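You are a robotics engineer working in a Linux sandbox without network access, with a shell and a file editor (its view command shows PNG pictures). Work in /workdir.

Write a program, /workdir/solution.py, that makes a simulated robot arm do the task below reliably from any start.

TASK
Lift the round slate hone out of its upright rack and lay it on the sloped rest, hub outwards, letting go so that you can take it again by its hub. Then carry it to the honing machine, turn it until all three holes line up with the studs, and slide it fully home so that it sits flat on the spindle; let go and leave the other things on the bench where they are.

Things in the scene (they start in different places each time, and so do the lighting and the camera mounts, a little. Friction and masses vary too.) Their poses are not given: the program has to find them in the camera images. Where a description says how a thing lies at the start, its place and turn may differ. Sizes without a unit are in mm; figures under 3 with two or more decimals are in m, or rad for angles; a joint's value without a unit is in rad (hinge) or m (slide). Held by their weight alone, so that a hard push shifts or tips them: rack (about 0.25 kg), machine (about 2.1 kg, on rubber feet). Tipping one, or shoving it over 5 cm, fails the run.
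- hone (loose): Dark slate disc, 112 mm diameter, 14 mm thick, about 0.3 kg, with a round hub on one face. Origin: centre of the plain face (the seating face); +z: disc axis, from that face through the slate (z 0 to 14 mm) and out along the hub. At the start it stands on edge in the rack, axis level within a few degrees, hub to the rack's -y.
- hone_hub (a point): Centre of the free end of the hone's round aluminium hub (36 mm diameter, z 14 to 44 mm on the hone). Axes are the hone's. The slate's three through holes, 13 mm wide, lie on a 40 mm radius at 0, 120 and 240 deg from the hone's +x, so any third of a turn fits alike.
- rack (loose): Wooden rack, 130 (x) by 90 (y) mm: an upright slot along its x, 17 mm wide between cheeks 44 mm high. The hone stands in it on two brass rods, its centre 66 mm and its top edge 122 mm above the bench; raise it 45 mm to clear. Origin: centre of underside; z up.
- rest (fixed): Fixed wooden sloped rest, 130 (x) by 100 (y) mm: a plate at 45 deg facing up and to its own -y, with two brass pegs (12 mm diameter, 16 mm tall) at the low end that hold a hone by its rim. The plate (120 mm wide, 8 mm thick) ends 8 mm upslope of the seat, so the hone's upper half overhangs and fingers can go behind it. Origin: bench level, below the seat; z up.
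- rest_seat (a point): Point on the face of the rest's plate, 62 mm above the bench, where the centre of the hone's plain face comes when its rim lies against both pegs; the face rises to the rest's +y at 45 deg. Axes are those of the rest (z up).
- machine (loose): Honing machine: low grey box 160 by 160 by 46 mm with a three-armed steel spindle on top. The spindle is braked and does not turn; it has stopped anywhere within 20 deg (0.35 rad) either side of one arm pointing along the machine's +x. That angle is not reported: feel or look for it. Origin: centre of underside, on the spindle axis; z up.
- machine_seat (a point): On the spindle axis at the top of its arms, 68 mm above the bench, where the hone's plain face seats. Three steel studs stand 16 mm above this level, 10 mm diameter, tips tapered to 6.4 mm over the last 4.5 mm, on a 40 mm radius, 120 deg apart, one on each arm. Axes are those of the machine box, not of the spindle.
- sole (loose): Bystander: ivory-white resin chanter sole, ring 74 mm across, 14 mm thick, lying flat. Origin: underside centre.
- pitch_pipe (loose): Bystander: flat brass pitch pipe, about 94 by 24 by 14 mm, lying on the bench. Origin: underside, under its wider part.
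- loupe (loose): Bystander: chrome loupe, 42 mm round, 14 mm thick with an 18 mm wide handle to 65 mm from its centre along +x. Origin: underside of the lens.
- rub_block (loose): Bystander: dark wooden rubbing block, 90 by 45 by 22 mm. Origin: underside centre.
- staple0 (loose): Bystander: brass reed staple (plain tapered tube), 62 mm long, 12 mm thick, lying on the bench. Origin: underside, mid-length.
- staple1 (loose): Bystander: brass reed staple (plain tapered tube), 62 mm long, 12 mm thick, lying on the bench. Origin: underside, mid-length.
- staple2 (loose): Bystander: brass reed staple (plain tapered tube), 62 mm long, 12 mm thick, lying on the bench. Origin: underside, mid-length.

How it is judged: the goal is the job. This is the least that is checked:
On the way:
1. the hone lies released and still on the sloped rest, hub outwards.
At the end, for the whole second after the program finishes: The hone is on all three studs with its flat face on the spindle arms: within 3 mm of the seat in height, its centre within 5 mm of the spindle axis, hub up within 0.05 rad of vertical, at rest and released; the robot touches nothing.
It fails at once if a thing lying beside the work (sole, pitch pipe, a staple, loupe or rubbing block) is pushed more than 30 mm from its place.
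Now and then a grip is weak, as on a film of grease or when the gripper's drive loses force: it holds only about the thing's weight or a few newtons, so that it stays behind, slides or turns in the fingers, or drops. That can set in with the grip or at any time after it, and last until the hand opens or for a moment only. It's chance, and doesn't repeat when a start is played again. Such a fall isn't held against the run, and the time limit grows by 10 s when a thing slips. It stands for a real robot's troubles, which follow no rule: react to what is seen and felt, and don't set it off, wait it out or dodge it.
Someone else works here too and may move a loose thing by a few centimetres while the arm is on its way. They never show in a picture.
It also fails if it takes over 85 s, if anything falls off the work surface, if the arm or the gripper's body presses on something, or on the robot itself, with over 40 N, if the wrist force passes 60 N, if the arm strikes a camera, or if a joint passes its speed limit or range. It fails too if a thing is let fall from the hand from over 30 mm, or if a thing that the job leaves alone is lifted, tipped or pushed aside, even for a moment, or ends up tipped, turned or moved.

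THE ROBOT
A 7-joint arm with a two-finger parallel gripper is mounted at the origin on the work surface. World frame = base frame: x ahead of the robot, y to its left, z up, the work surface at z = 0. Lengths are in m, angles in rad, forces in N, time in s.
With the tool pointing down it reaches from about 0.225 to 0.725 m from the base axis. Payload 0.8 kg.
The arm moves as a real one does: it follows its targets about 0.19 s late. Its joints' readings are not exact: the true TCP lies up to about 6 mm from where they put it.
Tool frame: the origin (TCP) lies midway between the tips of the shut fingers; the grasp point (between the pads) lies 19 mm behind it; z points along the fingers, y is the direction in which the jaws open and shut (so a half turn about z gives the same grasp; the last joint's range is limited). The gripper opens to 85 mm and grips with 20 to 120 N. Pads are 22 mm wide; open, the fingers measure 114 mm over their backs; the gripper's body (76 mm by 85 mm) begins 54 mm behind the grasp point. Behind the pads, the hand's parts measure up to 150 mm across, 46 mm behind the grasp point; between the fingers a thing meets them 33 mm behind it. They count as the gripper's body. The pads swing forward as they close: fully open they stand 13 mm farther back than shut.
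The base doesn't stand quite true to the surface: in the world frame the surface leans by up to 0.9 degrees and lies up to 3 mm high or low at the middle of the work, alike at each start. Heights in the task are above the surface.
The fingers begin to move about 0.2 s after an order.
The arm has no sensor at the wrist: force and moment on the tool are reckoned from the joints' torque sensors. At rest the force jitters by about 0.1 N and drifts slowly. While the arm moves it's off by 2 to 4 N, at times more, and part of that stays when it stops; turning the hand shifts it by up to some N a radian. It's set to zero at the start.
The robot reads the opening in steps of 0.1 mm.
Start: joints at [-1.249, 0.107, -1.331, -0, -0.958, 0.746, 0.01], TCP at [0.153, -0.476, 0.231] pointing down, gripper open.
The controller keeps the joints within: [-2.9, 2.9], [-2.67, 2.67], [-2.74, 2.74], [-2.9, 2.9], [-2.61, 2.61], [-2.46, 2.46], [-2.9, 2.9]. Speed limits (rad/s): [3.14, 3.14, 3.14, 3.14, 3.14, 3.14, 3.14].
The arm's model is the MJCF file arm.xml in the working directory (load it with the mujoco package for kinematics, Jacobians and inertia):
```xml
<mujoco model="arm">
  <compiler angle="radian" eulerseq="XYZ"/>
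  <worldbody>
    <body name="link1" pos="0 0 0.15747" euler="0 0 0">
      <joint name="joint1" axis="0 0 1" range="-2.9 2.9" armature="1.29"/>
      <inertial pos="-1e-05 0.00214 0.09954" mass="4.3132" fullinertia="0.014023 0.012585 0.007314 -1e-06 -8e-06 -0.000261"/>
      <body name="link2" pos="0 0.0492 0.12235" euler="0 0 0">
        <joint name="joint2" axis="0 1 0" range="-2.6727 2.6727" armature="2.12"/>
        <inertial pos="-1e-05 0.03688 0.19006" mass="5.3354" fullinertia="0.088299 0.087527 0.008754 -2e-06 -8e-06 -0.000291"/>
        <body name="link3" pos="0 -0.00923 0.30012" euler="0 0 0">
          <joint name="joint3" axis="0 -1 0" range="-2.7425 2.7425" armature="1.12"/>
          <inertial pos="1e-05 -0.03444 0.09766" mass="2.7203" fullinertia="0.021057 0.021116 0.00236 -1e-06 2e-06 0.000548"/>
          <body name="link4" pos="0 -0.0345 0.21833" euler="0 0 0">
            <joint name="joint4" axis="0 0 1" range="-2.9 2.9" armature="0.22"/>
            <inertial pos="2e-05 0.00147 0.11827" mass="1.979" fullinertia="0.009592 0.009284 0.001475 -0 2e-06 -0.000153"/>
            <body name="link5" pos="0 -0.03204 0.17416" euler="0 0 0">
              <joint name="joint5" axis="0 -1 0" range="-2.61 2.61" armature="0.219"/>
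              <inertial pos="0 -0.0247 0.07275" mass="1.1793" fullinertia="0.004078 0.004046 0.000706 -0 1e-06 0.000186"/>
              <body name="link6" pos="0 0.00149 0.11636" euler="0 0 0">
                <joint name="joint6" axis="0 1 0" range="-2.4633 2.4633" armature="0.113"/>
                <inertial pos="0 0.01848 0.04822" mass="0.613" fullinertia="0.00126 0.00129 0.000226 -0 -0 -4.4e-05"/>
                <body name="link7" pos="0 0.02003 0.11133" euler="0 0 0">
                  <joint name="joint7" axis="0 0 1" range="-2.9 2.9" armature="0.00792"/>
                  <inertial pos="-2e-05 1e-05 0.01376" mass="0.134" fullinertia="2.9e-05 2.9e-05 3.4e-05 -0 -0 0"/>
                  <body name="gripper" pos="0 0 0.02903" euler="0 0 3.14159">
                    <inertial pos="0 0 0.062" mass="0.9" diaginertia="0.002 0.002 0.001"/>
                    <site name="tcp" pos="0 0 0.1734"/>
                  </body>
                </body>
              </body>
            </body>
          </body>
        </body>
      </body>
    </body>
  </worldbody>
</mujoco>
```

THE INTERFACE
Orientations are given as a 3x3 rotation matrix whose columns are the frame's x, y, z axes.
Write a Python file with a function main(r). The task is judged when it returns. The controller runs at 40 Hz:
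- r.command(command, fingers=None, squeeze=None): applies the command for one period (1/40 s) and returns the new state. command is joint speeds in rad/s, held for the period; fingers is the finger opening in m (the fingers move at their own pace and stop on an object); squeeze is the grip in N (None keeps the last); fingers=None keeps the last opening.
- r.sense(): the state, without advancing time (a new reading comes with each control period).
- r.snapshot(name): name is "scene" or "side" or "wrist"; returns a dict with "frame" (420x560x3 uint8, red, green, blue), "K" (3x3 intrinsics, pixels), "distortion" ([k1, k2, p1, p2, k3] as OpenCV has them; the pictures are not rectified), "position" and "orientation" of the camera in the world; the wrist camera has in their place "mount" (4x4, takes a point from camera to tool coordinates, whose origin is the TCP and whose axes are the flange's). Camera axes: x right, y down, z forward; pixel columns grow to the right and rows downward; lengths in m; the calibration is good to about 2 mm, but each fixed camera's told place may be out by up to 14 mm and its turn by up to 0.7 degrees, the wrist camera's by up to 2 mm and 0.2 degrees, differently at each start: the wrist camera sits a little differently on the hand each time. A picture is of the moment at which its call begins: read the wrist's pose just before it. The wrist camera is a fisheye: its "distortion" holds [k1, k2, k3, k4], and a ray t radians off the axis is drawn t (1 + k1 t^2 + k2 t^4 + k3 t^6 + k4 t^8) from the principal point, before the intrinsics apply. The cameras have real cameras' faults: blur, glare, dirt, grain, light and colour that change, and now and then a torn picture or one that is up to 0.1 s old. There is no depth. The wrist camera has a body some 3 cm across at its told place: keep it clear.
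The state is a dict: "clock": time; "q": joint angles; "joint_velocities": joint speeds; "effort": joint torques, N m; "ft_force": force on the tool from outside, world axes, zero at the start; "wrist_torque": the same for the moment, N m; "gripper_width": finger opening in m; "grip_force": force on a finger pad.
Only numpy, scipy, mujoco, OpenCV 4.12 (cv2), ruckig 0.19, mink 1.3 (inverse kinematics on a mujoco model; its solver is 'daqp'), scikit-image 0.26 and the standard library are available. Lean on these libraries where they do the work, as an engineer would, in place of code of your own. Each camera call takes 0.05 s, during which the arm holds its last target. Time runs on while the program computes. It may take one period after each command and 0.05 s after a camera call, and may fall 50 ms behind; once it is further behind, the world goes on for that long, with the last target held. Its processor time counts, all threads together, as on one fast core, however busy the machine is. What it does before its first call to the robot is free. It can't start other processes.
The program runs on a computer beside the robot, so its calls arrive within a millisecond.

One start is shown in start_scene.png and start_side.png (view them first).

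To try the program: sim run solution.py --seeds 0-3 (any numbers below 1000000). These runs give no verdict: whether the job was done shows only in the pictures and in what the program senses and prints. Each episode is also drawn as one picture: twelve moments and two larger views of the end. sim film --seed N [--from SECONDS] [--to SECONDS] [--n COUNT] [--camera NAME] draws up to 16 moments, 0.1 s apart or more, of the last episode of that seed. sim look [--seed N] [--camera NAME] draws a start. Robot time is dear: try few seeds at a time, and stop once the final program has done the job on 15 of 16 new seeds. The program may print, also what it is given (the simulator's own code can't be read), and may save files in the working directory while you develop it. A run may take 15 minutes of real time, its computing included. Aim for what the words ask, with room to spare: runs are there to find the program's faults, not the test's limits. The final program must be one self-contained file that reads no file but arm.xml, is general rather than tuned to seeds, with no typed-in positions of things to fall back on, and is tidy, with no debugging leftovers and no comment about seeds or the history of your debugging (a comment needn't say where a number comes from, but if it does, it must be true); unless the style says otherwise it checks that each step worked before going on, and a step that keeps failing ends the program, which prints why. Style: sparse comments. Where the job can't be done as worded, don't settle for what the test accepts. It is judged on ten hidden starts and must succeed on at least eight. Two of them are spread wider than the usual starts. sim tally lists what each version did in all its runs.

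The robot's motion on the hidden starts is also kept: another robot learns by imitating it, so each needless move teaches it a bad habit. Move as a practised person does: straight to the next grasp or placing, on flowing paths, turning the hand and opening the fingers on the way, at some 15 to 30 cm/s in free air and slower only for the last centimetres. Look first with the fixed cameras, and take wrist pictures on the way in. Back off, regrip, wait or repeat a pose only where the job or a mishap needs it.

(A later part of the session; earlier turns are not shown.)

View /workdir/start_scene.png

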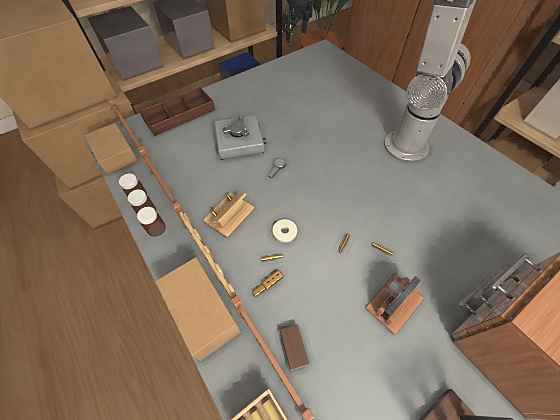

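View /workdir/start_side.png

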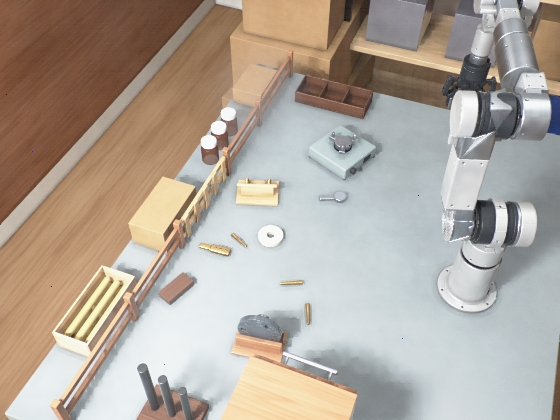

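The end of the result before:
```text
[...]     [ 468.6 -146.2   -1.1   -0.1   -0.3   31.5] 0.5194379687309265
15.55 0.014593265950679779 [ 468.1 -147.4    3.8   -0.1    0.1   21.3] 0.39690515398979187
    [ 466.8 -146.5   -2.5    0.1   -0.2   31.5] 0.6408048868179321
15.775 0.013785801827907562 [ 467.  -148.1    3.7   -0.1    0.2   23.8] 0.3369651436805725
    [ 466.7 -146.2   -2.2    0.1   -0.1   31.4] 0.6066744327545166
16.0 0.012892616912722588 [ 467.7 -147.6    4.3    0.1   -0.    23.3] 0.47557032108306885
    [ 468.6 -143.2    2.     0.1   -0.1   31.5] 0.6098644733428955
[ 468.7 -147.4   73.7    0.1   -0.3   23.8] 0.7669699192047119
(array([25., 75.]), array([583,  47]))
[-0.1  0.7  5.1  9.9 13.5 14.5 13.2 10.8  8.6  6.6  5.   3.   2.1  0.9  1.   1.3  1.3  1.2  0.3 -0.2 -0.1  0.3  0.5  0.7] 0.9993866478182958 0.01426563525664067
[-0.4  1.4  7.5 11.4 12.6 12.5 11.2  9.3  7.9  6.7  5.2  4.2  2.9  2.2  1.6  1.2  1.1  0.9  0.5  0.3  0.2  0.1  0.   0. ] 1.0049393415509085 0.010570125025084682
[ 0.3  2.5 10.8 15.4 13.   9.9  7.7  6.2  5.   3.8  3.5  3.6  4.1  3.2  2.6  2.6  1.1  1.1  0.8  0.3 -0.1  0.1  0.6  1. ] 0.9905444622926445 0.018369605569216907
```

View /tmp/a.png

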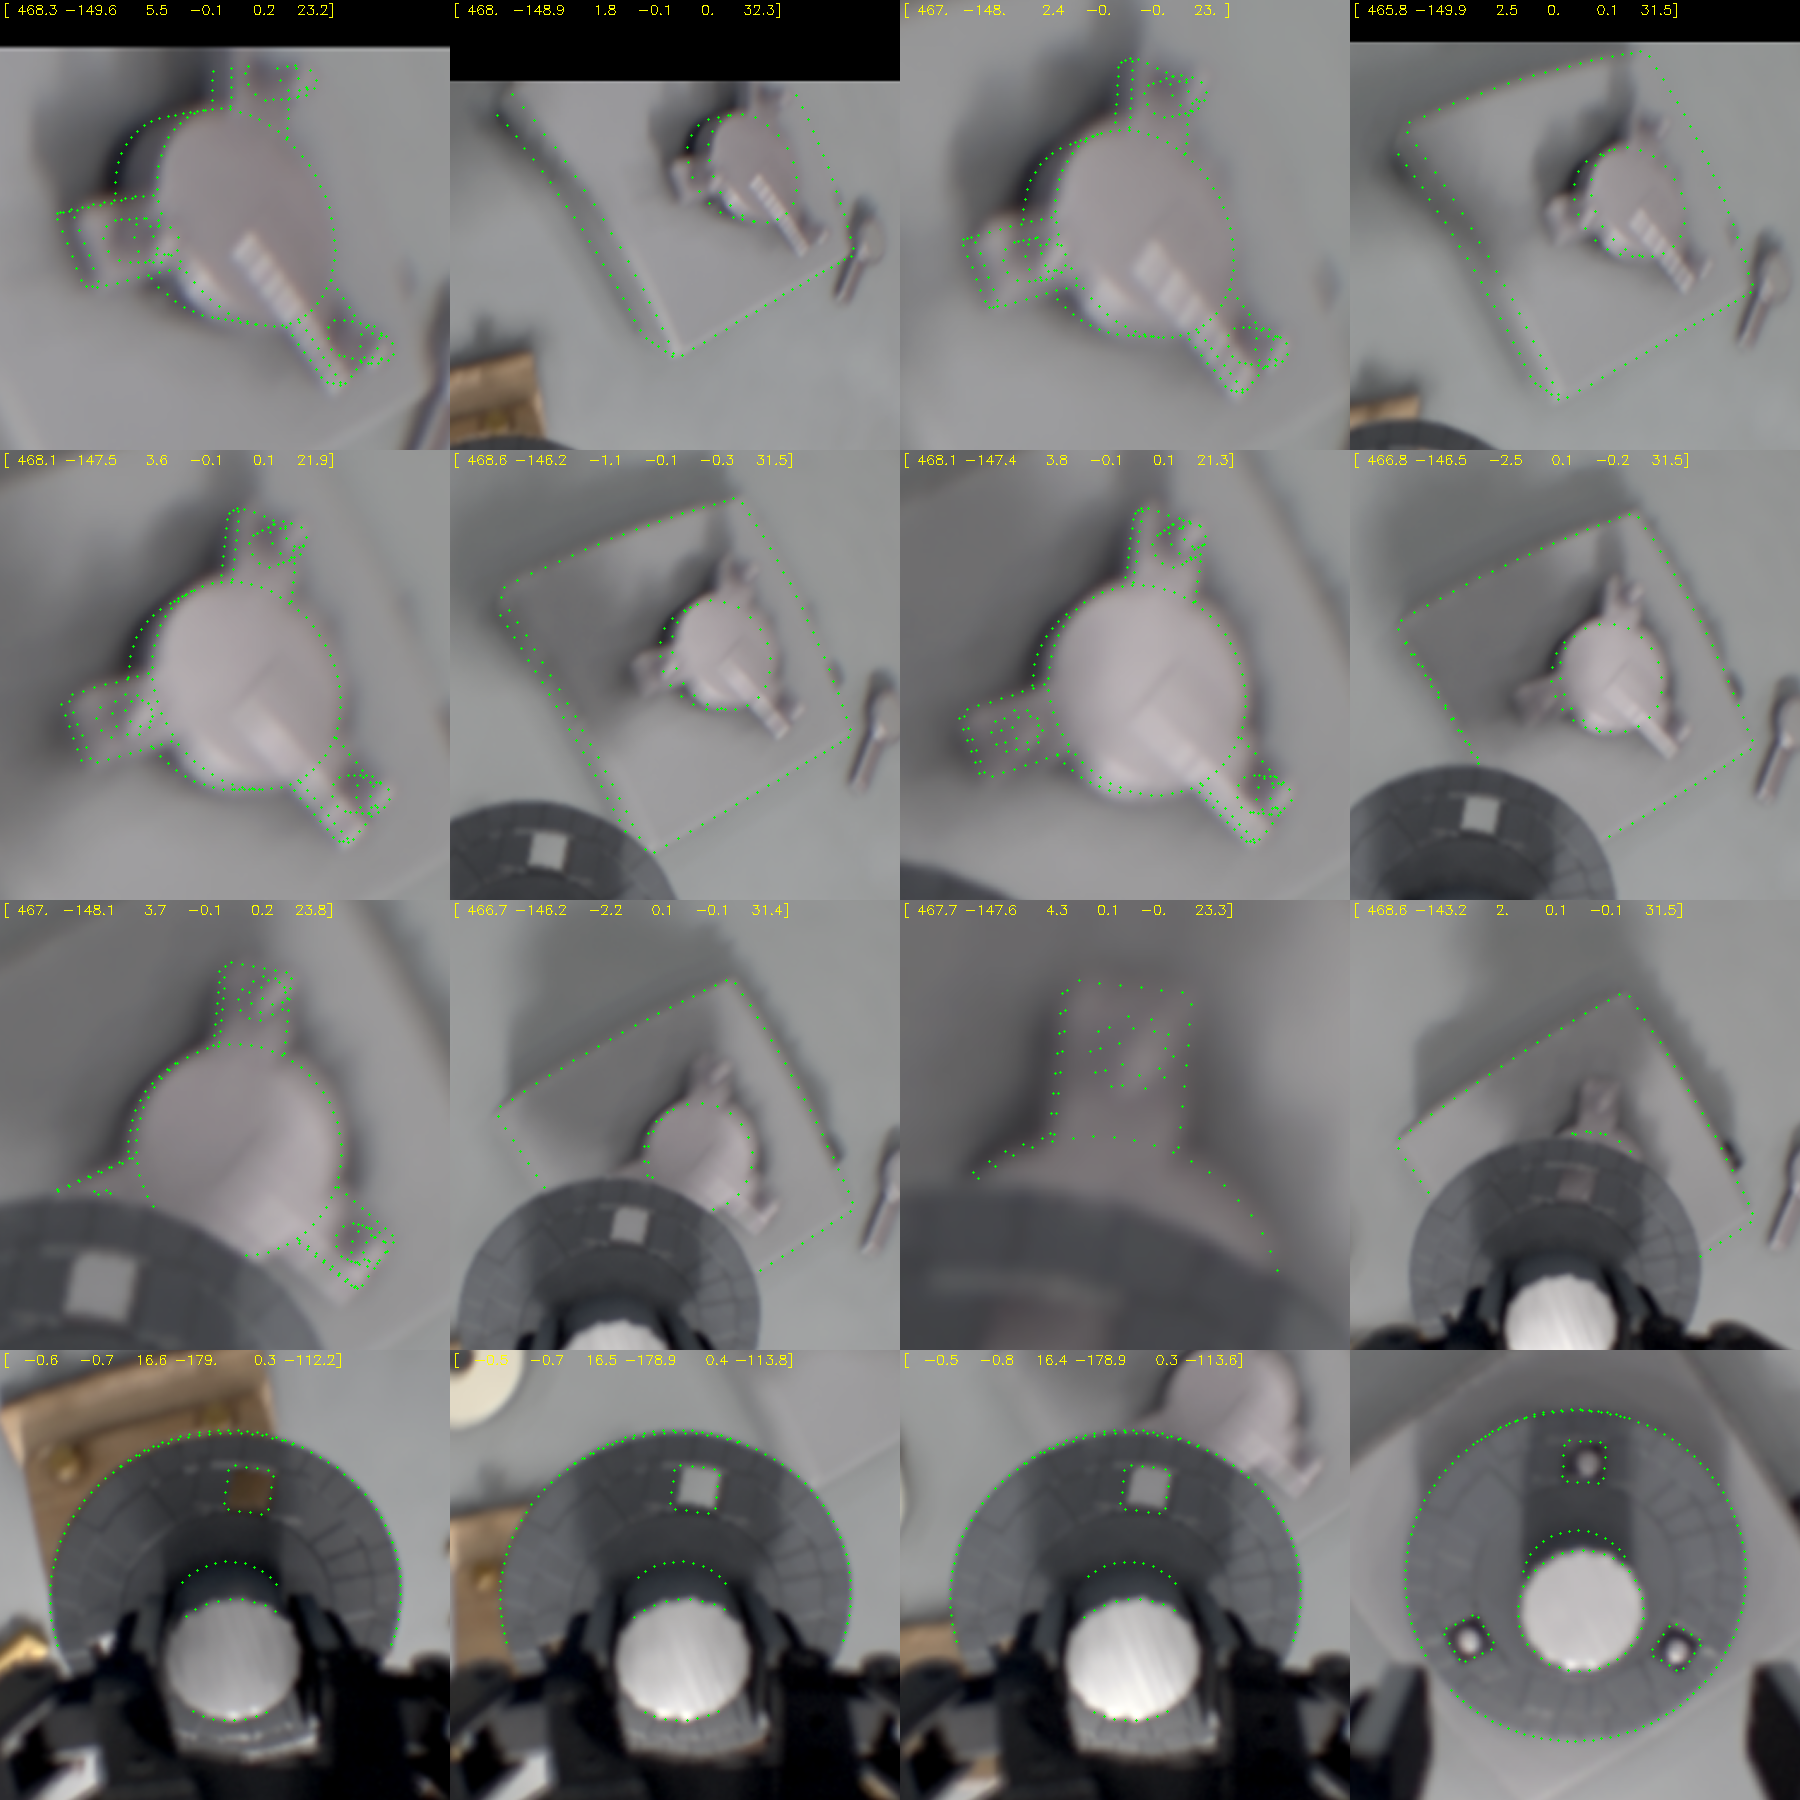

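```bash
cd /workdir; export OMP_NUM_THREADS=1 OPENBLAS_NUM_THREADS=1
python3 - <<'E'
s=open('dev/p1_vision.py').read()
def rep(a,b):
    global s
    assert a in s,a
    s=s.replace(a,b)
rep("import cv2\n","import copy\n\nimport cv2\n")
rep("from ruckig import InputParameter, OutputParameter, Ruckig\n","")
rep("self.step, self.edges, self.barrels, self.geoms = step, [], [], ''","self.step, self.edges, self.barrels, self.holes, self.geoms = step, [], [], [], ''")
rep("    def hides(self","""    def square(self, T, half, z):
        corners = [(-half, -half, z), (half, -half, z), (half, half, z), (-half, half, z)]
        for k in range(4):
            self.line(T, corners[k - 1], corners[k])

    def hole(self, T, half, depth):
        self.square(T, half, -depth)
        self.holes.append((inv(T), half * MM, np.vstack([self.edges.pop() for _ in range(4)])))
        self.square(T, half, 0)

    def hides(self""")
rep("""        edges = edges[~self.hides(eye, edges[:, :3])]
""","""        edges = [edges[~self.hides(eye, edges[:, :3])]]
        for mouth, half, far_rim in self.holes:
            a, b = apply(mouth, far_rim[:, :3]), apply(mouth, eye)
            if b[2] > 0:
                crossing = a + (b - a) * a[:, 2:] / (a[:, 2:] - b[2])
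                edges.append(far_rim[np.abs(crossing).max(1) < half])
        edges = np.vstack(edges)
""")
a=s.index("HOLE_CORNERS =");b=s.index("RACK_PARTS =");s=s[:a]+s[b:]
rep("*HOLE_PARTS, step=3)","*[('hole', T @ shift(40, 0, 14), 6.5, 14) for T in THIRDS], step=3)")
rep("(-80, 80), (-80, 80)","(-79, 79), (-79, 79)")
rep("28, 50, 68","28, 54, 68")
rep("""SPINDLE = Shape(BOSS, *ARMS, step=3)
""","""SPINDLE = Shape(BOSS, *ARMS, step=3)
HOLE_MARKS = Shape(*[('square', T @ shift(40), 6, 10) for T in THIRDS], step=3)
ARM_MARKS = Shape(*[('line', T @ ON_SPINDLE, (*a, 0), (*b, 0)) for T in THIRDS for a, b in
                    (((28, 9), (50, 9)), ((50, 9), (50, -9)), ((50, -9), (28, -9)))], step=4)
SPINS = np.arange(-60, 60, 3) * DEG
""")
rep("""        keep = self.clear(uv) & (np.abs((unit(points - self.eye) * tangents).sum(1)) < 0.93)
        for screen, place in self.screens:
            keep &= ~screen.hides(apply(inv(place), self.eye), apply(inv(place), points))
""","""        keep = self.clear(points, uv) & (np.abs((unit(points - self.eye) * tangents).sum(1)) < 0.93)
""")
rep("""    def clear(self, uv):""","""    def from_hand(self):
        \"\"\"The same picture in tool coordinates.\"\"\"
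        view = copy.copy(self)
        view.camera = inv(self.tool) @ self.camera
        view.eye, view.tool, view.earlier, view.screens = view.camera[:3, 3], ORIGIN, ORIGIN, []
        return view

    def clear(self, points, uv):""")
rep("""        return ~self.masked[v.clip(0, self.masked.shape[0] - 1), u.clip(0, self.masked.shape[1] - 1)]
""","""        keep = ~self.masked[v.clip(0, self.masked.shape[0] - 1), u.clip(0, self.masked.shape[1] - 1)]
        for screen, place in self.screens:
            keep &= ~screen.hides(apply(inv(place), self.eye), apply(inv(place), points))
        return keep
""")
rep("""        self.grain = cv2.merge([(xx - yy) * scale, 2 * xy * scale])
""","""        self.grain = cv2.merge([(xx - yy) * scale, 2 * xy * scale])
        self.soft_grain = cv2.GaussianBlur(self.grain, (0, 0), 1.0)
""")
rep("offsets, blur, most=110):","offsets, most=90, sharp=False):")
rep("grain = cv2.GaussianBlur(self.grain, (0, 0), blur) if blur else self.grain","grain = self.grain if sharp else self.soft_grain")
rep("np.zeros((1, 3)), 0, most=1000)","np.zeros((1, 3)), 1000, sharp=True)")
rep("grid(52, 4), 1.0, most=80","grid(52, 4), 80");rep("grid(50, 3), 0.8)","grid(50, 3))")
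rep("    def fit(self","""    def spin_scores(self, marks, T, slack):
        \"\"\"Edge agreement of the marks at each of SPINS about T's axis, give or take `slack` pixels.\"\"\"
        turns = T[:3, :3] @ Rotation.from_rotvec(np.outer(SPINS, Z)).as_matrix()
        points, tangents = (np.einsum('aij,nj->ani', turns, v).reshape(-1, 3) for v in np.hsplit(marks.edges, 2))
        points += T[:3, 3]
        uv = self.project(points)
        ny, nx = (unit(self.project(points + MM * tangents) - uv) * (1, -1)).T
        wanted = np.c_[nx * nx - ny * ny, 2 * nx * ny] * self.clear(points, uv)[:, None]
        seen = sample(self.soft_grain, uv + grid(slack, 1)[:, None, :2] / MM)
        scores = (seen * wanted).reshape(len(seen), len(SPINS), -1).sum(2).max(0) / len(marks.edges)
        return scores - np.median(scores)

    def fit(self""")
s+='''

class Track:
    """A pose filtered over wrist pictures. A jump is believed once two pictures agree on it."""

    def __init__(self, shape, T, loose, least=0.4):
        self.shape, self.T, self.loose, self.least = shape, T, loose, least
        self.cov, self.viewpoint, self.doubt = loose.copy(), None, None
        self.sightings = self.misses = self.jumps = 0

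    def search(self, view, poses, offsets):
        scores, found = view.sweep(self.shape, poses, offsets)
        stay = view.sweep(self.shape, [self.T], grid(2, 1, (X, Y, Z)))
        self.update(view, stay[1][0] if stay[0][0] > 0.93 * scores.max() else found[scores.argmax()])

    def update(self, view, guess):
        T, info, self.score = view.fit(self.shape, guess, self.loose)
        self.misses += 1
        if self.score < self.least:
            return
        smear = minus(view.earlier @ inv(view.tool) @ T, T)
        blur = 0.05 * norm(smear[:3]) / MM
        noise = (inv(info / 6 + inv(self.loose) / 4) + np.outer(smear, smear) / 16
                 + spread(0.4 + blur, 0.4 + blur, 0.3 + blur, 0.3 + blur))
        if self.viewpoint is not None:
            travel = minus(view.tool, self.viewpoint)
            drift = 12 * norm(travel[:3]) + 4 * norm(travel[3:])
            self.cov += spread(drift, drift, drift / 5, drift / 5)
        self.viewpoint = view.tool
        if self.surprise(T, noise, self.T, self.cov) > 4.5:
            if self.doubt is None or self.surprise(T, noise, *self.doubt) > 6:
                self.doubt = T, noise
                return
            self.T, self.cov = self.doubt
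            self.jumps += 1
        noise *= max(1, self.surprise(T, noise, self.T, self.cov) / 2) ** 2
        gain = self.cov @ inv(self.cov + noise)
        self.T, self.cov = plus(self.T, gain @ minus(T, self.T)), self.cov - gain @ self.cov
        self.doubt, self.misses = None, 0
        self.sightings += 1

    @staticmethod
    def surprise(A, cov_a, B, cov_b):
        delta = minus(A, B)
        return np.sqrt(delta @ np.linalg.solve(cov_a + cov_b, delta))
'''
open('dev/p1_vision.py','w').write(s)
s=open('dev/p2_arm.py').read()
rep("0.28, 0.012, 0.6","0.28, 0.02, 0.7")
rep("LEVER = 0.2 ","LEVER = 0.17 ")
rep("""        self.force = np.array(state['ft_force'])
""","""        self.push += 0.4 * (state['ft_force'][2] - self.push)
""")
rep("        self.robot = robot\n","        self.robot, self.push = robot, 0.0\n")
rep("Iterating runs one control period at a time. The last `gently` metres are crept.","Iterating runs one control period at a time. `pace` maps points of the path to speed limits.")
rep("vias, gently=0.0, cruise=CRUISE):","vias, pace=lambda points: CRUISE):")
rep("self.arm, self.gently, self.cruise = arm, gently, cruise","self.arm, self.pace, self.looked, self.owed = arm, pace, arm.clock, 0.0")
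rep("""np.minimum(self.cruise, np.r_[1, np.sqrt(1.5 * ACCELERATION / (bend + 1e-9)), 0])
        limit[along > along[-1] - self.gently] = CREEP""","""np.minimum(self.pace(path[:, :3]), np.r_[1, np.sqrt(1.5 * ACCELERATION / (bend + 1e-9)), 0])""")
rep("        chords = np.diff(self.table @ self.knots, axis=0)","        path = self.table @ self.knots\n        chords = np.diff(path, axis=0)")
rep("    def advance(self, dt, brake=False):","    def advance(self, dt):")
rep("if brake or pending","if self.braking or pending")
rep("self.u, self.speed, self.left = 0.0, 0.0, np.inf","self.u, self.speed, self.left, self.braking = 0.0, 0.0, np.inf, False")
s=s[:s.index("    def __iter__")]+'''    def __iter__(self):
        going = True
        while going:
            going, self.owed = self.advance(PERIOD + self.owed), 0.0
            self.arm.tick()
            yield self.left

    def due(self, interval):
        return self.arm.clock >= self.looked + interval

    def look(self):
        # The target stands still for two periods during a picture: make up one before, one after.
        self.advance(2 * PERIOD)
        self.arm.tick()
        self.looked, self.owed = self.arm.clock, PERIOD
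        return self.arm.look()

    def stop(self):
        self.braking = True
        while self.speed > 0:
            self.advance(PERIOD)
            self.arm.tick()

    def run(self):
        for _ in self:
            pass
'''
open('dev/p2_arm.py','w').write(s)
E
cat > dev/p3_task.py <<'E'


# ---------------------------------------------------------------- the job

BY_RIM = shift(0, 25, 7) @ turn(X, 90 * DEG)
BY_HUB = shift(z=17) @ turn(X, 180 * DEG)
PADS = shift(z=-19)
SQUEEZE = 80
SCREEN = Shape(('cylinder', ORIGIN, 59, -2, 16), ('cylinder', ORIGIN, 20, 14, 46))


class Mishap(Exception):
    """Something went wrong that a fresh grip may put right."""


def up(T, height):
    return shift(z=height) @ T


def apart(A, B):
    """Horizontal distance in mm."""
    return norm(A[:2, 3] - B[:2, 3]) / MM


def lean(A, B=ORIGIN):
    """Angle between the z axes in degrees."""
    return np.arccos(np.clip(A[:3, 2] @ B[:3, 2], -1, 1)) / DEG


def about_axis(T, *deviations):
    """Like `spread`, but along and about T's axes."""
    R = np.kron(np.eye(2), T[:3, :3])
    return R @ spread(*deviations) @ R.T


def facing(place, grip, direction):
    """Turn `place` about its axis until the tool's x, so gripping, best follows `direction`."""
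    return place @ turn(Z, heading(direction @ place[:3, :3]) - heading(grip[:3, 0]))


class Job:
    def __init__(self, robot):
        self.arm = Arm(robot)
        self.rested = False
        views = self.arm.look_fixed()
        wood = wood_spots(views[0])
        self.rest = self.find('rest', views, REST, wood, range(-80, 81, 10))
        wood = [spot for spot in wood if norm(spot - self.rest.T[:2, 3]) > 0.07]
        self.rack = self.find('rack', views, RACK, wood, range(-80, 81, 10))
        self.machine = self.find('machine', views, MACHINE, steel_spots(views[0]), range(-45, 45, 9))
        self.machine.least = 0.3
        self.arm_votes, self.hole_votes = np.zeros((2, len(SPINS)))
        self.spindle = self.hone = self.held = None

    @staticmethod
    def find(name, views, shape, spots, yaws):
        ranked = survey(views, shape, spots, yaws)
        if not ranked or ranked[0][0] < 0.3:
            raise Failure(f'the {name} is not to be seen')
        return Track(shape, up(ranked[0][1], 3), spread(15, 4, 0.7, 5))

    # Looking

    def see_rack(self, view):
        self.rack.search(view, yawed(self.rack.T, range(-15, 16, 5)), grid(55, 3))

    def see_rest(self, view):
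        reach = 12 if self.rest.sightings else 35
        self.rest.search(view, yawed(self.rest.T, (-3, 0, 3)), grid(reach, 2.5))

    def see_machine(self, view):
        self.machine.search(view, yawed(self.machine.T, range(-12, 13, 4)), grid(55, 3))
        if not self.machine.misses:
            scores = view.spin_scores(ARM_MARKS, self.machine.T, 3)
            self.arm_votes += scores / norm(view.eye - self.machine.T[:3, 3]) ** 2

    def rough_spindle(self):
        return self.machine.T @ turn(Z, SPINS[self.arm_votes.argmax()])

    def see_spindle(self, view):
        guess = self.rough_spindle()
        if self.spindle is not None:
            twist = wrap(minus(guess, self.spindle.T)[5], THIRD)
            if apart(guess, self.spindle.T) > 8 or abs(twist) > 10 * DEG:
                self.spindle = None
        if apart(view.tool, guess) > 65 and not self.machine.misses:
            self.spindle = self.spindle or Track(SPINDLE, guess, spread(4, 3, 0.3, 4), least=0.2)
            self.spindle.search(view, yawed(self.spindle.T, (-2, 0, 2)), grid(7, 1))

    def see_held(self, view):
        """Follow the hone in the fingers; True if it has shifted since it was gripped."""
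        held, near = self.held, view.from_hand()
        swung = [PADS @ turn(Y, angle * DEG) @ inv(PADS) @ held.T for angle in (-14, -7, 0, 7, 14)]
        held.search(near, swung, grid(16, 2, (X, Z)))
        now = held.T if held.doubt is None else held.doubt[0]
        view.screens = [(SCREEN, view.tool @ now)]
        return norm(now[:3, 3] - self.gripped[:3, 3]) > 5 * MM or lean(now, self.gripped) > 6

    # Gripping

    def close(self, hone, shape, thickness):
        arm = self.arm
        arm.fingers, arm.squeeze = 0.0, SQUEEZE
        deadline, before = arm.clock + 1.2, np.inf
        while arm.clock < deadline and (arm.width > (thickness + 3) * MM or before - arm.width > 0.3 * MM):
            before = arm.width
            arm.tick()
        if abs(arm.width / MM - thickness) > 5:
            raise Mishap(f'the fingers closed to {arm.width / MM:.0f} mm instead of {thickness}')
        self.grip_width = arm.width
        view = arm.look()
        self.held = Track(shape, inv(view.tool) @ hone, spread(4, 4, 1.5, 4 if shape is HONE else 1), least=0.35)
        self.held.search(view.from_hand(), [self.held.T], grid(6, 1.5, (X, Y, Z)))
        self.gripped = self.held.T
        view.screens = [(SCREEN, view.tool @ self.held.T)]
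        return view

    def release(self, opening):
        arm = self.arm
        arm.fingers = opening * MM
        deadline, enough = arm.clock + 1.5, min(arm.width + 6 * MM, arm.fingers - 2 * MM)
        while arm.width < enough:
            if arm.clock > deadline:
                raise Failure('the fingers do not open')
            arm.tick()

    def check_hold(self, glide):
        if self.arm.width < self.grip_width - 6 * MM:
            glide.stop()
            raise Mishap('the hone slipped out of the fingers')

    def take_from_rack(self):
        arm = self.arm

        def route():
            grasp = self.rack.T @ IN_RACK @ BY_RIM
            return [up(grasp, height) for height in (100, 35, 0)]

        arm.fingers = 48 * MM
        glide, passed, self.rack.sightings = Glide(arm, route()), self.machine.sightings > 0, 0
        for left in glide:
            unsure = self.rack.misses or not self.rack.sightings
            if left > 0.3:
                ahead = unit(self.rack.T[:2, 3] - arm.tool[:2, 3])
                if not passed and (self.machine.T[:2, 3] - arm.tool[:2, 3]) @ ahead < 0.05:
                    self.see_machine(glide.look())
                    passed = True
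            elif (left > 0.03 or glide.braking) and glide.due(0.12 if unsure else 0.25):
                self.see_rack(glide.look())
                glide.aim(route())
                glide.braking = left < 0.11 and self.rack.misses > 1
                if self.rack.misses > 6:
                    glide.stop()
                    raise Mishap('the hone is not in the rack')
        self.see_rest(self.close(self.rack.T @ IN_RACK, DISC, 14))

    def take_by_hub(self, hone, lead_in):
        """`lead_in` maps the grasp to the vias that bring the hand before the hub."""
        arm = self.arm
        track = Track(DISC, hone, about_axis(hone, 4, 4, 1.5, 0.1))
        onward = turn(Z, 15 * DEG)[:3, :3] @ unit((self.machine.T - hone)[:3, 3] * (1, 1, 0))
        grip = inv(hone) @ facing(hone, BY_HUB, onward) @ BY_HUB
        self.hole_votes[:] = 0

        def route():
            grasp = track.T @ grip
            return lead_in(grasp) + [grasp @ shift(z=-back) for back in (80, 28, 0)]

        glide = Glide(arm, route())
        for left in glide:
            if apply(inv(track.T), arm.tool[:3, 3])[2] > 15 * MM:
                arm.fingers = 66 * MM
            if left > 0.01 and glide.due(0.25) and lean(arm.tool, track.T) > 135:
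                view = glide.look()
                track.search(view, [track.T], grid(24, 2, track.T[:3, :2].T))
                if not track.misses:
                    self.hole_votes += view.spin_scores(HOLE_MARKS, track.T, 2)
                    glide.aim(route())
                elif track.misses > 2:
                    glide.stop()
                    raise Mishap('the hone does not lie where it should')
        self.close(track.T @ turn(Z, SPINS[self.hole_votes.argmax()]), HONE, 36)

    def round_to_hub(self, grasp):
        """Vias that draw the fingers off the rim and swing them over to the hub."""
        seat, start = self.rest.T @ ON_REST, self.arm.forward(self.left_at)
        swing = minus(grasp, start)[3:]
        vias = []
        for place, share in (((0, 55, 7), 0), ((0, 85, 10), 0.05), ((0, 70, 75), 0.5)):
            vias.append(plus(start, np.r_[apply(seat, np.array(place) * MM) - start[:3, 3], share * swing]))
        return vias

    # Placing

    def lower(self, glide, zone, force):
        """Run a glide whose last `zone` metres end early on a push of `force` newtons."""
        arm, self.touched, self.unloaded = self.arm, False, self.arm.push
        for left in glide:
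            self.check_hold(glide)
            if left > zone:
                self.unloaded += 0.1 * (arm.push - self.unloaded)
            if arm.push - self.unloaded > (force if left <= zone else 20):
                arm.goal, self.touched = arm.solve(up(arm.tool, -1), arm.goal), True
                return
            yield left

    def lay_on_rest(self):
        arm = self.arm
        start = arm.forward(arm.goal)

        def goal():
            return self.rest.T @ ON_REST @ shift(y=1) @ inv(self.held.T)

        def route():
            return [up(start, 35), up(start, 85)] + [up(goal(), height) for height in (80, 25, -8)]

        def pace(points):
            return np.where(np.linalg.norm(points - points[-1], axis=1) < 13 * MM, CREEP, CRUISE)

        glide = Glide(arm, route(), pace)
        for left in self.lower(glide, 0.012, 7):
            if left > 0.015 and glide.due(0.25):
                view = glide.look()
                self.see_held(view)
                self.see_rest(view)
                glide.aim(route())
        self.release(40)
        self.left_at = arm.goal

    def seat_on_spindle(self):
        arm = self.arm
        start = arm.forward(arm.goal)
        towards = unit((self.machine.T - start)[:3, 3] * (1, 1, 0))
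        ahead = turn(Z, 10 * DEG)[:3, :3] @ towards
        self.spindle = None

        def seat():
            return (self.spindle.T if self.spindle else self.rough_spindle()) @ ON_SPINDLE

        def route():
            nonlocal ahead
            goal = max((seat() @ T @ inv(self.held.T) for T in THIRDS), key=lambda G: G[:3, 0] @ ahead)
            ahead = unit(ahead + 0.2 * goal[:3, 0])
            before = up(pose(-towards * max(0.13, 0.6 * apart(start, goal) * MM)) @ goal, 48)
            return [up(start, 20), up(start, 55), before, up(pose(-towards * 0.1) @ goal, 42),
                    up(goal, 42), up(goal, 20), up(goal, -10)]

        def pace(points):
            away = np.linalg.norm(points[:, :2] - points[-1, :2], axis=1) / MM
            low = (away < 5) & (points[:, 2] - points[-1, 2] < 31 * MM)
            return np.select([low, away < 80, away < 118], [CREEP, 0.1, 0.06], CRUISE)

        glide = Glide(arm, route(), pace)
        for left in self.lower(glide, 0.028, 11):
            close_by = apart(arm.tool, seat()) < 125
            if left > 0.035 and glide.due(0.15 if close_by else 0.25):
                view = glide.look()
                self.see_held(view)
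                self.see_machine(view)
                if close_by:
                    self.see_spindle(view)
                glide.aim(route())
        self.release(66)
        Glide(arm, [up(arm.tool, 60)]).run()
        arm.wait(.3); arm.look()

    def run(self):
        self.take_from_rack()
        self.lay_on_rest()
        self.take_by_hub(self.rest.T @ ON_REST, self.round_to_hub)
        self.seat_on_spindle()


def main(r):
    job = Job(r)
    try:
        job.run()
    except Mishap as e:
        print('MISHAP', e); job.release(85); Glide(job.arm, [up(job.arm.tool, 60)]).run(); job.arm.wait(.7); job.arm.look(); job.arm.look_fixed()
E
cat > dev/trace.py <<'E'


def _f(T): return ' '.join('%.1f'%x for x in np.r_[T[:3,3]*1e3,Rotation.from_matrix(T[:3,:3]).as_euler('xyz',degrees=True)])
_names={id(v):k for k,v in list(globals().items()) if isinstance(v,Shape)}
_J={}; _L=[]
def _wrap():
    u=Track.update; ft=View.fit
    def fit(s,*a,**k): o=ft(s,*a,**k); _J['raw']=o[0]; return o
    View.fit=fit
    def upd(s,view,g):
        u(s,view,g); _L.append('%.2f %-7s sc %.2f miss %d jump %d raw %s | est %s | v %.2f'%(_J['arm'].clock,_names[id(s.shape)],s.score,s.misses,s.jumps,_f(_J['raw']),_f(s.T),norm(minus(view.tool,view.earlier)[:3])*10))
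    Track.update=upd
    ai=Arm.__init__
    def init(s,r): _J['arm']=s; ai(s,r)
    Arm.__init__=init
    rl=Job.release
    def rel(s,*a):
        if s.held:
            H=s.arm.tool@s.held.T; ref=s.spindle.T@ON_SPINDLE if s.spindle and apart(H,s.spindle.T)<50 else s.rest.T@ON_REST
            print('%.1f release'%s.arm.clock,_f(inv(ref)@H),getattr(s,'touched',None))
        rl(s,*a)
    Job.release=rel
_wrap()
E
sed -i 's/pickle.dump((rec.log,rec.pics),open(fn,.wb.));/pickle.dump((rec.log,rec.pics),open(fn,"wb")); open(fn+".log","w").write("\\n".join(_L)+"\\n");/' dev/harness.py
sed -i "s#cat solution.py \$EXTRA#cat solution.py dev/trace.py \$EXTRA#; s#open(f'data/run{m\[1\]}.txt'#os.rename(m[2]+'.log',f'data/run{m[1]}.log'); &#" dev/go.sh
bash dev/go.sh 0-3; cat data/run0.log
```

```text
seed 0: ran (17.71 s, 0.31 s of it while the program computed)
  peaks (forces smoothed over 0.04 s; joint_speed as a share of its limit): {'wrist_N': 12.3, 'joint_speed': 0.42}
  printed:
    7.4 release 0.4 0.2 -1.2 -0.1 -0.2 0.1 False
    15.1 release 1.2 -0.6 3.7 -0.1 -0.3 -0.0 True
    data/r_1799217294329858497.pkl
seed 1: ran (19.26 s, 0.28 s of it while the program computed)
  peaks (forces smoothed over 0.04 s; joint_speed as a share of its limit): {'wrist_N': 13.59, 'joint_speed': 0.47}
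  printed:
    8.5 release -0.3 2.0 0.3 -0.1 -0.1 -0.1 True
    16.7 release 0.8 -0.0 0.3 -0.0 -0.2 -0.0 True
    data/r_1799217293800515189.pkl
seed 2: ran (17.81 s, 0.28 s of it while the program computed)
  peaks (forces smoothed over 0.04 s; joint_speed as a share of its limit): {'wrist_N': 13.45, 'joint_speed': 0.43}; upsets: ['machine was moved 19 mm at 12.4 s']
  printed:
    7.8 release 0.8 3.5 0.0 0.0 -0.2 0.2 True
    15.2 release 1.1 -0.8 3.6 -0.1 -0.2 0.1 True
    data/r_1799217291309056137.pkl
seed 3: ran (17.62 s, 0.32 s of it while the program computed)
  peaks (forces smoothed over 0.04 s; joint_speed as a share of its limit): {'wrist_N': 14.57, 'joint_speed': 0.5}; upsets: ['machine was moved 25 mm at 1.9 s']
  printed:
    7.4 release 0.8 4.0 1.0 -0.1 -0.2 0.1 True
    15.0 release 1.4 -1.4 3.0 -0.2 -0.2 0.0 True
    data/r_1799217292318355957.pkl
seed 0 drawn, picture: /workdir/pics/film_22_0.png
seed 1 drawn, picture: /workdir/pics/film_22_1.png
seed 2 drawn, picture: /workdir/pics/film_22_2.png
seed 3 drawn, picture: /workdir/pics/film_22_3.png
4 run
1.83 MACHINE sc 0.58 miss 0 jump 0 raw 570.6 -383.6 9.8 0.3 0.2 -22.1 | est 571.5 -383.7 6.7 0.0 0.0 -22.1 | v 0.28
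2.68 RACK    sc 0.65 miss 0 jump 0 raw 512.9 171.4 4.0 -0.1 -0.9 -26.0 | est 512.5 171.6 3.6 -0.0 -0.1 -25.3 | v 0.27
2.96 RACK    sc 0.52 miss 0 jump 0 raw 515.7 184.7 -1.3 -0.2 -0.3 -21.0 | est 513.3 178.1 1.7 -0.0 -0.1 -23.2 | v 0.28
3.23 RACK    sc 0.45 miss 0 jump 0 raw 511.0 169.0 3.9 0.2 -0.8 -25.0 | est 512.9 175.4 2.4 0.0 -0.2 -23.8 | v 0.29
3.51 RACK    sc 0.45 miss 0 jump 0 raw 512.0 171.0 4.6 2.2 -0.7 -25.3 | est 512.7 173.5 3.0 0.4 -0.3 -24.4 | v 0.20
3.78 RACK    sc 0.57 miss 0 jump 0 raw 512.9 173.0 4.5 1.3 -0.6 -24.9 | est 512.6 173.0 3.6 0.8 -0.4 -24.6 | v 0.07
4.81 DISC    sc 0.74 miss 0 jump 0 raw 0.9 -8.2 18.7 -90.0 -0.1 -0.1 | est 0.3 -8.0 21.5 -90.0 -0.1 -0.2 | v 0.00
4.81 REST    sc 0.77 miss 0 jump 0 raw 564.0 -1.7 7.1 0.4 -0.5 -11.7 | est 563.9 -2.1 6.5 0.2 -0.2 -11.8 | v 0.01
5.08 DISC    sc 0.73 miss 0 jump 0 raw 1.1 -8.3 18.5 -90.0 -0.1 -0.1 | est 0.7 -8.1 20.3 -90.0 -0.1 -0.2 | v 0.00
5.08 REST    sc 0.77 miss 0 jump 0 raw 564.0 -1.9 6.9 0.5 -0.4 -11.8 | est 563.9 -2.0 6.7 0.3 -0.2 -11.8 | v 0.02
5.36 DISC    sc 0.81 miss 0 jump 0 raw 1.1 -7.8 19.1 -89.8 -0.1 0.1 | est 0.8 -8.0 19.8 -89.9 -0.1 -0.1 | v 0.00
5.36 REST    sc 0.59 miss 0 jump 0 raw 563.4 -4.6 10.3 0.2 -0.3 -11.2 | est 563.6 -2.7 6.5 0.2 -0.2 -11.8 | v 0.19
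5.63 DISC    sc 0.73 miss 0 jump 0 raw 2.1 -8.6 16.7 -90.1 -0.1 0.6 | est 1.1 -8.1 19.2 -90.0 -0.1 -0.0 | v 0.00
5.63 REST    sc 0.59 miss 0 jump 0 raw 564.1 -1.5 7.9 0.1 -0.7 -11.6 | est 563.7 -2.4 6.7 0.2 -0.3 -11.7 | v 0.13
5.91 DISC    sc 0.90 miss 0 jump 0 raw 0.5 -7.0 20.6 -90.5 -0.1 0.2 | est 1.0 -7.9 19.4 -90.1 -0.0 0.0 | v 0.00
5.91 REST    sc 0.35 miss 1 jump 0 raw 564.6 2.3 9.3 0.1 -0.3 -10.3 | est 563.7 -2.4 6.7 0.2 -0.3 -11.7 | v 0.21
6.18 DISC    sc 0.85 miss 0 jump 0 raw 0.5 -7.1 20.9 -90.5 -0.0 0.2 | est 0.9 -7.8 19.6 -90.1 -0.0 0.1 | v 0.00
6.18 REST    sc 0.54 miss 0 jump 0 raw 564.4 2.8 11.0 -0.3 -0.3 -12.2 | est 564.3 -1.5 8.5 0.1 -0.3 -11.8 | v 0.22
6.46 DISC    sc 0.89 miss 0 jump 0 raw 0.7 -7.5 20.1 -90.3 -0.0 0.2 | est 0.9 -7.7 19.7 -90.2 -0.0 0.1 | v 0.00
6.46 REST    sc 0.68 miss 0 jump 0 raw 563.9 2.4 9.9 0.4 -0.4 -11.7 | est 564.1 -0.2 8.8 0.1 -0.3 -11.7 | v 0.14
6.73 DISC    sc 0.90 miss 0 jump 0 raw 0.6 -7.7 19.5 -90.3 -0.0 0.3 | est 0.8 -7.7 19.7 -90.2 -0.0 0.1 | v 0.00
6.73 REST    sc 0.73 miss 0 jump 0 raw 563.1 0.9 7.8 0.6 -0.4 -11.0 | est 563.5 0.8 8.7 0.3 -0.3 -11.5 | v 0.13
9.03 DISC    sc 0.75 miss 0 jump 0 raw 562.6 -2.0 69.2 45.3 -0.6 -11.8 | est 562.6 -2.0 69.3 45.3 -0.5 -11.7 | v 0.13
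9.31 DISC    sc 0.77 miss 0 jump 0 raw 561.8 -2.0 65.0 46.0 -1.1 -12.3 | est 561.8 -2.1 66.5 45.3 -0.7 -11.8 | v 0.16
9.58 DISC    sc 0.72 miss 0 jump 0 raw 561.6 -2.7 67.6 43.9 -0.5 -11.5 | est 561.8 -2.2 66.8 45.0 -0.6 -11.8 | v 0.11
9.86 DISC    sc 0.66 miss 0 jump 0 raw 561.6 -3.3 67.8 43.7 -0.8 -11.9 | est 561.7 -2.3 67.0 44.7 -0.7 -11.7 | v 0.17
10.56 HONE    sc 0.56 miss 0 jump 0 raw -0.3 -0.2 16.1 179.4 -0.2 -54.0 | est -0.3 -0.2 16.2 179.6 -0.1 -53.9 | v 0.00
10.83 HONE    sc 0.56 miss 0 jump 0 raw -0.2 -0.2 16.0 179.4 -0.1 -53.9 | est -0.3 -0.2 16.1 179.5 -0.1 -53.9 | v 0.00
10.83 MACHINE sc 0.35 miss 0 jump 0 raw 538.5 -419.7 6.7 0.0 0.0 -22.1 | est 567.8 -388.7 6.8 0.0 0.0 -22.2 | v 0.01
11.11 HONE    sc 0.66 miss 0 jump 0 raw -0.3 -0.4 15.2 -179.7 -0.0 -53.6 | est -0.3 -0.3 15.8 179.7 -0.1 -53.9 | v 0.00
11.11 MACHINE sc 0.49 miss 0 jump 0 raw 531.9 -427.7 6.8 0.0 0.0 -26.2 | est 564.2 -393.5 6.8 0.0 0.0 -22.6 | v 0.12
11.38 HONE    sc 0.72 miss 0 jump 0 raw -0.2 -0.2 15.5 -179.7 -0.0 -53.7 | est -0.2 -0.3 15.8 179.8 -0.1 -53.8 | v 0.00
11.38 MACHINE sc 0.33 miss 0 jump 0 raw 553.0 -351.1 6.7 0.0 0.0 -33.7 | est 556.0 -383.5 7.6 -0.1 -0.0 -22.8 | v 0.14
11.66 HONE    sc 0.74 miss 1 jump 0 raw 3.2 -0.3 18.2 177.2 1.3 -54.1 | est -0.2 -0.3 15.8 179.8 -0.1 -53.8 | v 0.00
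11.66 MACHINE sc 0.62 miss 0 jump 0 raw 580.9 -380.0 7.8 -0.0 -0.0 -21.4 | est 572.9 -380.7 7.1 -0.1 -0.0 -22.1 | v 0.18
11.93 HONE    sc 0.73 miss 0 jump 1 raw 5.0 -0.4 19.9 175.9 2.6 -53.8 | est 3.8 -0.3 18.8 176.7 1.7 -54.0 | v 0.00
11.93 MACHINE sc 0.48 miss 0 jump 0 raw 582.2 -381.7 10.0 -0.1 -0.1 -22.0 | est 579.2 -377.6 7.2 -0.0 0.0 -22.0 | v 0.24
12.21 HONE    sc 0.77 miss 0 jump 1 raw 4.9 -0.4 19.7 176.1 2.2 -53.8 | est 4.3 -0.4 19.2 176.4 1.9 -53.9 | v 0.00
12.21 MACHINE sc 0.41 miss 0 jump 0 raw 577.4 -389.2 2.8 -0.2 -0.0 -22.6 | est 577.4 -381.9 4.6 -0.0 0.0 -22.3 | v 0.23
12.48 HONE    sc 0.79 miss 0 jump 1 raw 4.9 -0.4 19.9 176.0 2.3 -53.8 | est 4.5 -0.4 19.4 176.3 2.0 -53.9 | v 0.00
12.48 MACHINE sc 0.67 miss 0 jump 0 raw 575.8 -390.5 0.9 0.5 -0.5 -21.7 | est 576.2 -386.6 3.2 0.1 -0.1 -22.2 | v 0.11
12.68 HONE    sc 0.77 miss 0 jump 1 raw 4.9 -0.4 20.0 176.0 2.2 -53.9 | est 4.6 -0.4 19.5 176.2 2.1 -53.9 | v 0.00
12.68 MACHINE sc 0.72 miss 0 jump 0 raw 574.9 -390.9 -0.3 0.7 -0.2 -22.4 | est 575.7 -388.3 1.7 0.3 -0.2 -22.2 | v 0.09
12.68 SPINDLE sc 0.63 miss 0 jump 0 raw 575.5 -390.6 2.8 0.3 -0.3 -7.5 | est 575.4 -390.0 2.5 0.3 -0.3 -7.4 | v 0.09
12.86 HONE    sc 0.75 miss 0 jump 1 raw 4.9 -0.3 20.0 176.0 2.3 -53.9 | est 4.6 -0.4 19.6 176.2 2.1 -53.9 | v 0.00
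12.86 MACHINE sc 0.74 miss 0 jump 0 raw 575.0 -390.0 -0.2 0.4 -0.4 -22.4 | est 575.5 -388.7 1.1 0.4 -0.2 -22.2 | v 0.08
12.86 SPINDLE sc 0.61 miss 0 jump 0 raw 575.7 -390.1 3.4 0.2 -0.3 -7.7 | est 575.6 -390.1 2.9 0.3 -0.3 -7.6 | v 0.08
13.03 HONE    sc 0.75 miss 0 jump 1 raw 4.9 -0.3 19.9 176.0 2.3 -53.9 | est 4.7 -0.4 19.7 176.1 2.1 -53.9 | v 0.00
13.03 MACHINE sc 0.81 miss 0 jump 0 raw 575.3 -389.1 0.3 0.7 -0.6 -22.1 | est 575.4 -388.8 0.9 0.4 -0.3 -22.2 | v 0.08
13.03 SPINDLE sc 0.64 miss 0 jump 0 raw 575.6 -389.8 3.5 0.2 -0.3 -7.6 | est 575.6 -390.0 3.1 0.3 -0.3 -7.6 | v 0.08
13.23 HONE    sc 0.76 miss 0 jump 1 raw 4.8 -0.3 20.0 176.1 2.3 -53.9 | est 4.7 -0.3 19.7 176.1 2.2 -53.9 | v 0.00
13.23 MACHINE sc 0.83 miss 0 jump 0 raw 575.4 -388.5 0.5 0.8 -0.7 -22.2 | est 575.4 -388.8 0.8 0.5 -0.4 -22.2 | v 0.10
13.23 SPINDLE sc 0.61 miss 0 jump 0 raw 575.4 -389.6 3.3 0.3 -0.2 -7.5 | est 575.5 -389.9 3.1 0.3 -0.3 -7.6 | v 0.10
13.41 HONE    sc 0.75 miss 0 jump 1 raw 4.8 -0.3 20.0 176.1 2.4 -53.8 | est 4.7 -0.3 19.7 176.1 2.2 -53.9 | v 0.00
13.41 MACHINE sc 0.77 miss 0 jump 0 raw 575.3 -388.1 0.5 0.8 -0.5 -22.2 | est 575.4 -388.7 0.8 0.5 -0.4 -22.2 | v 0.09
13.61 HONE    sc 0.76 miss 0 jump 1 raw 4.7 -0.3 20.0 176.2 2.4 -53.8 | est 4.7 -0.3 19.8 176.1 2.2 -53.9 | v 0.00
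13.61 MACHINE sc 0.85 miss 0 jump 0 raw 575.2 -387.6 0.8 0.9 -0.5 -22.0 | est 575.3 -388.5 0.8 0.6 -0.4 -22.2 | v 0.09
13.78 HONE    sc 0.72 miss 0 jump 1 raw 4.8 -0.3 20.0 176.2 2.5 -53.9 | est 4.7 -0.3 19.8 176.1 2.3 -53.9 | v 0.00
13.78 MACHINE sc 0.87 miss 0 jump 0 raw 575.1 -387.0 0.9 0.6 -0.6 -22.2 | est 575.3 -388.4 0.8 0.6 -0.4 -22.2 | v 0.09
```

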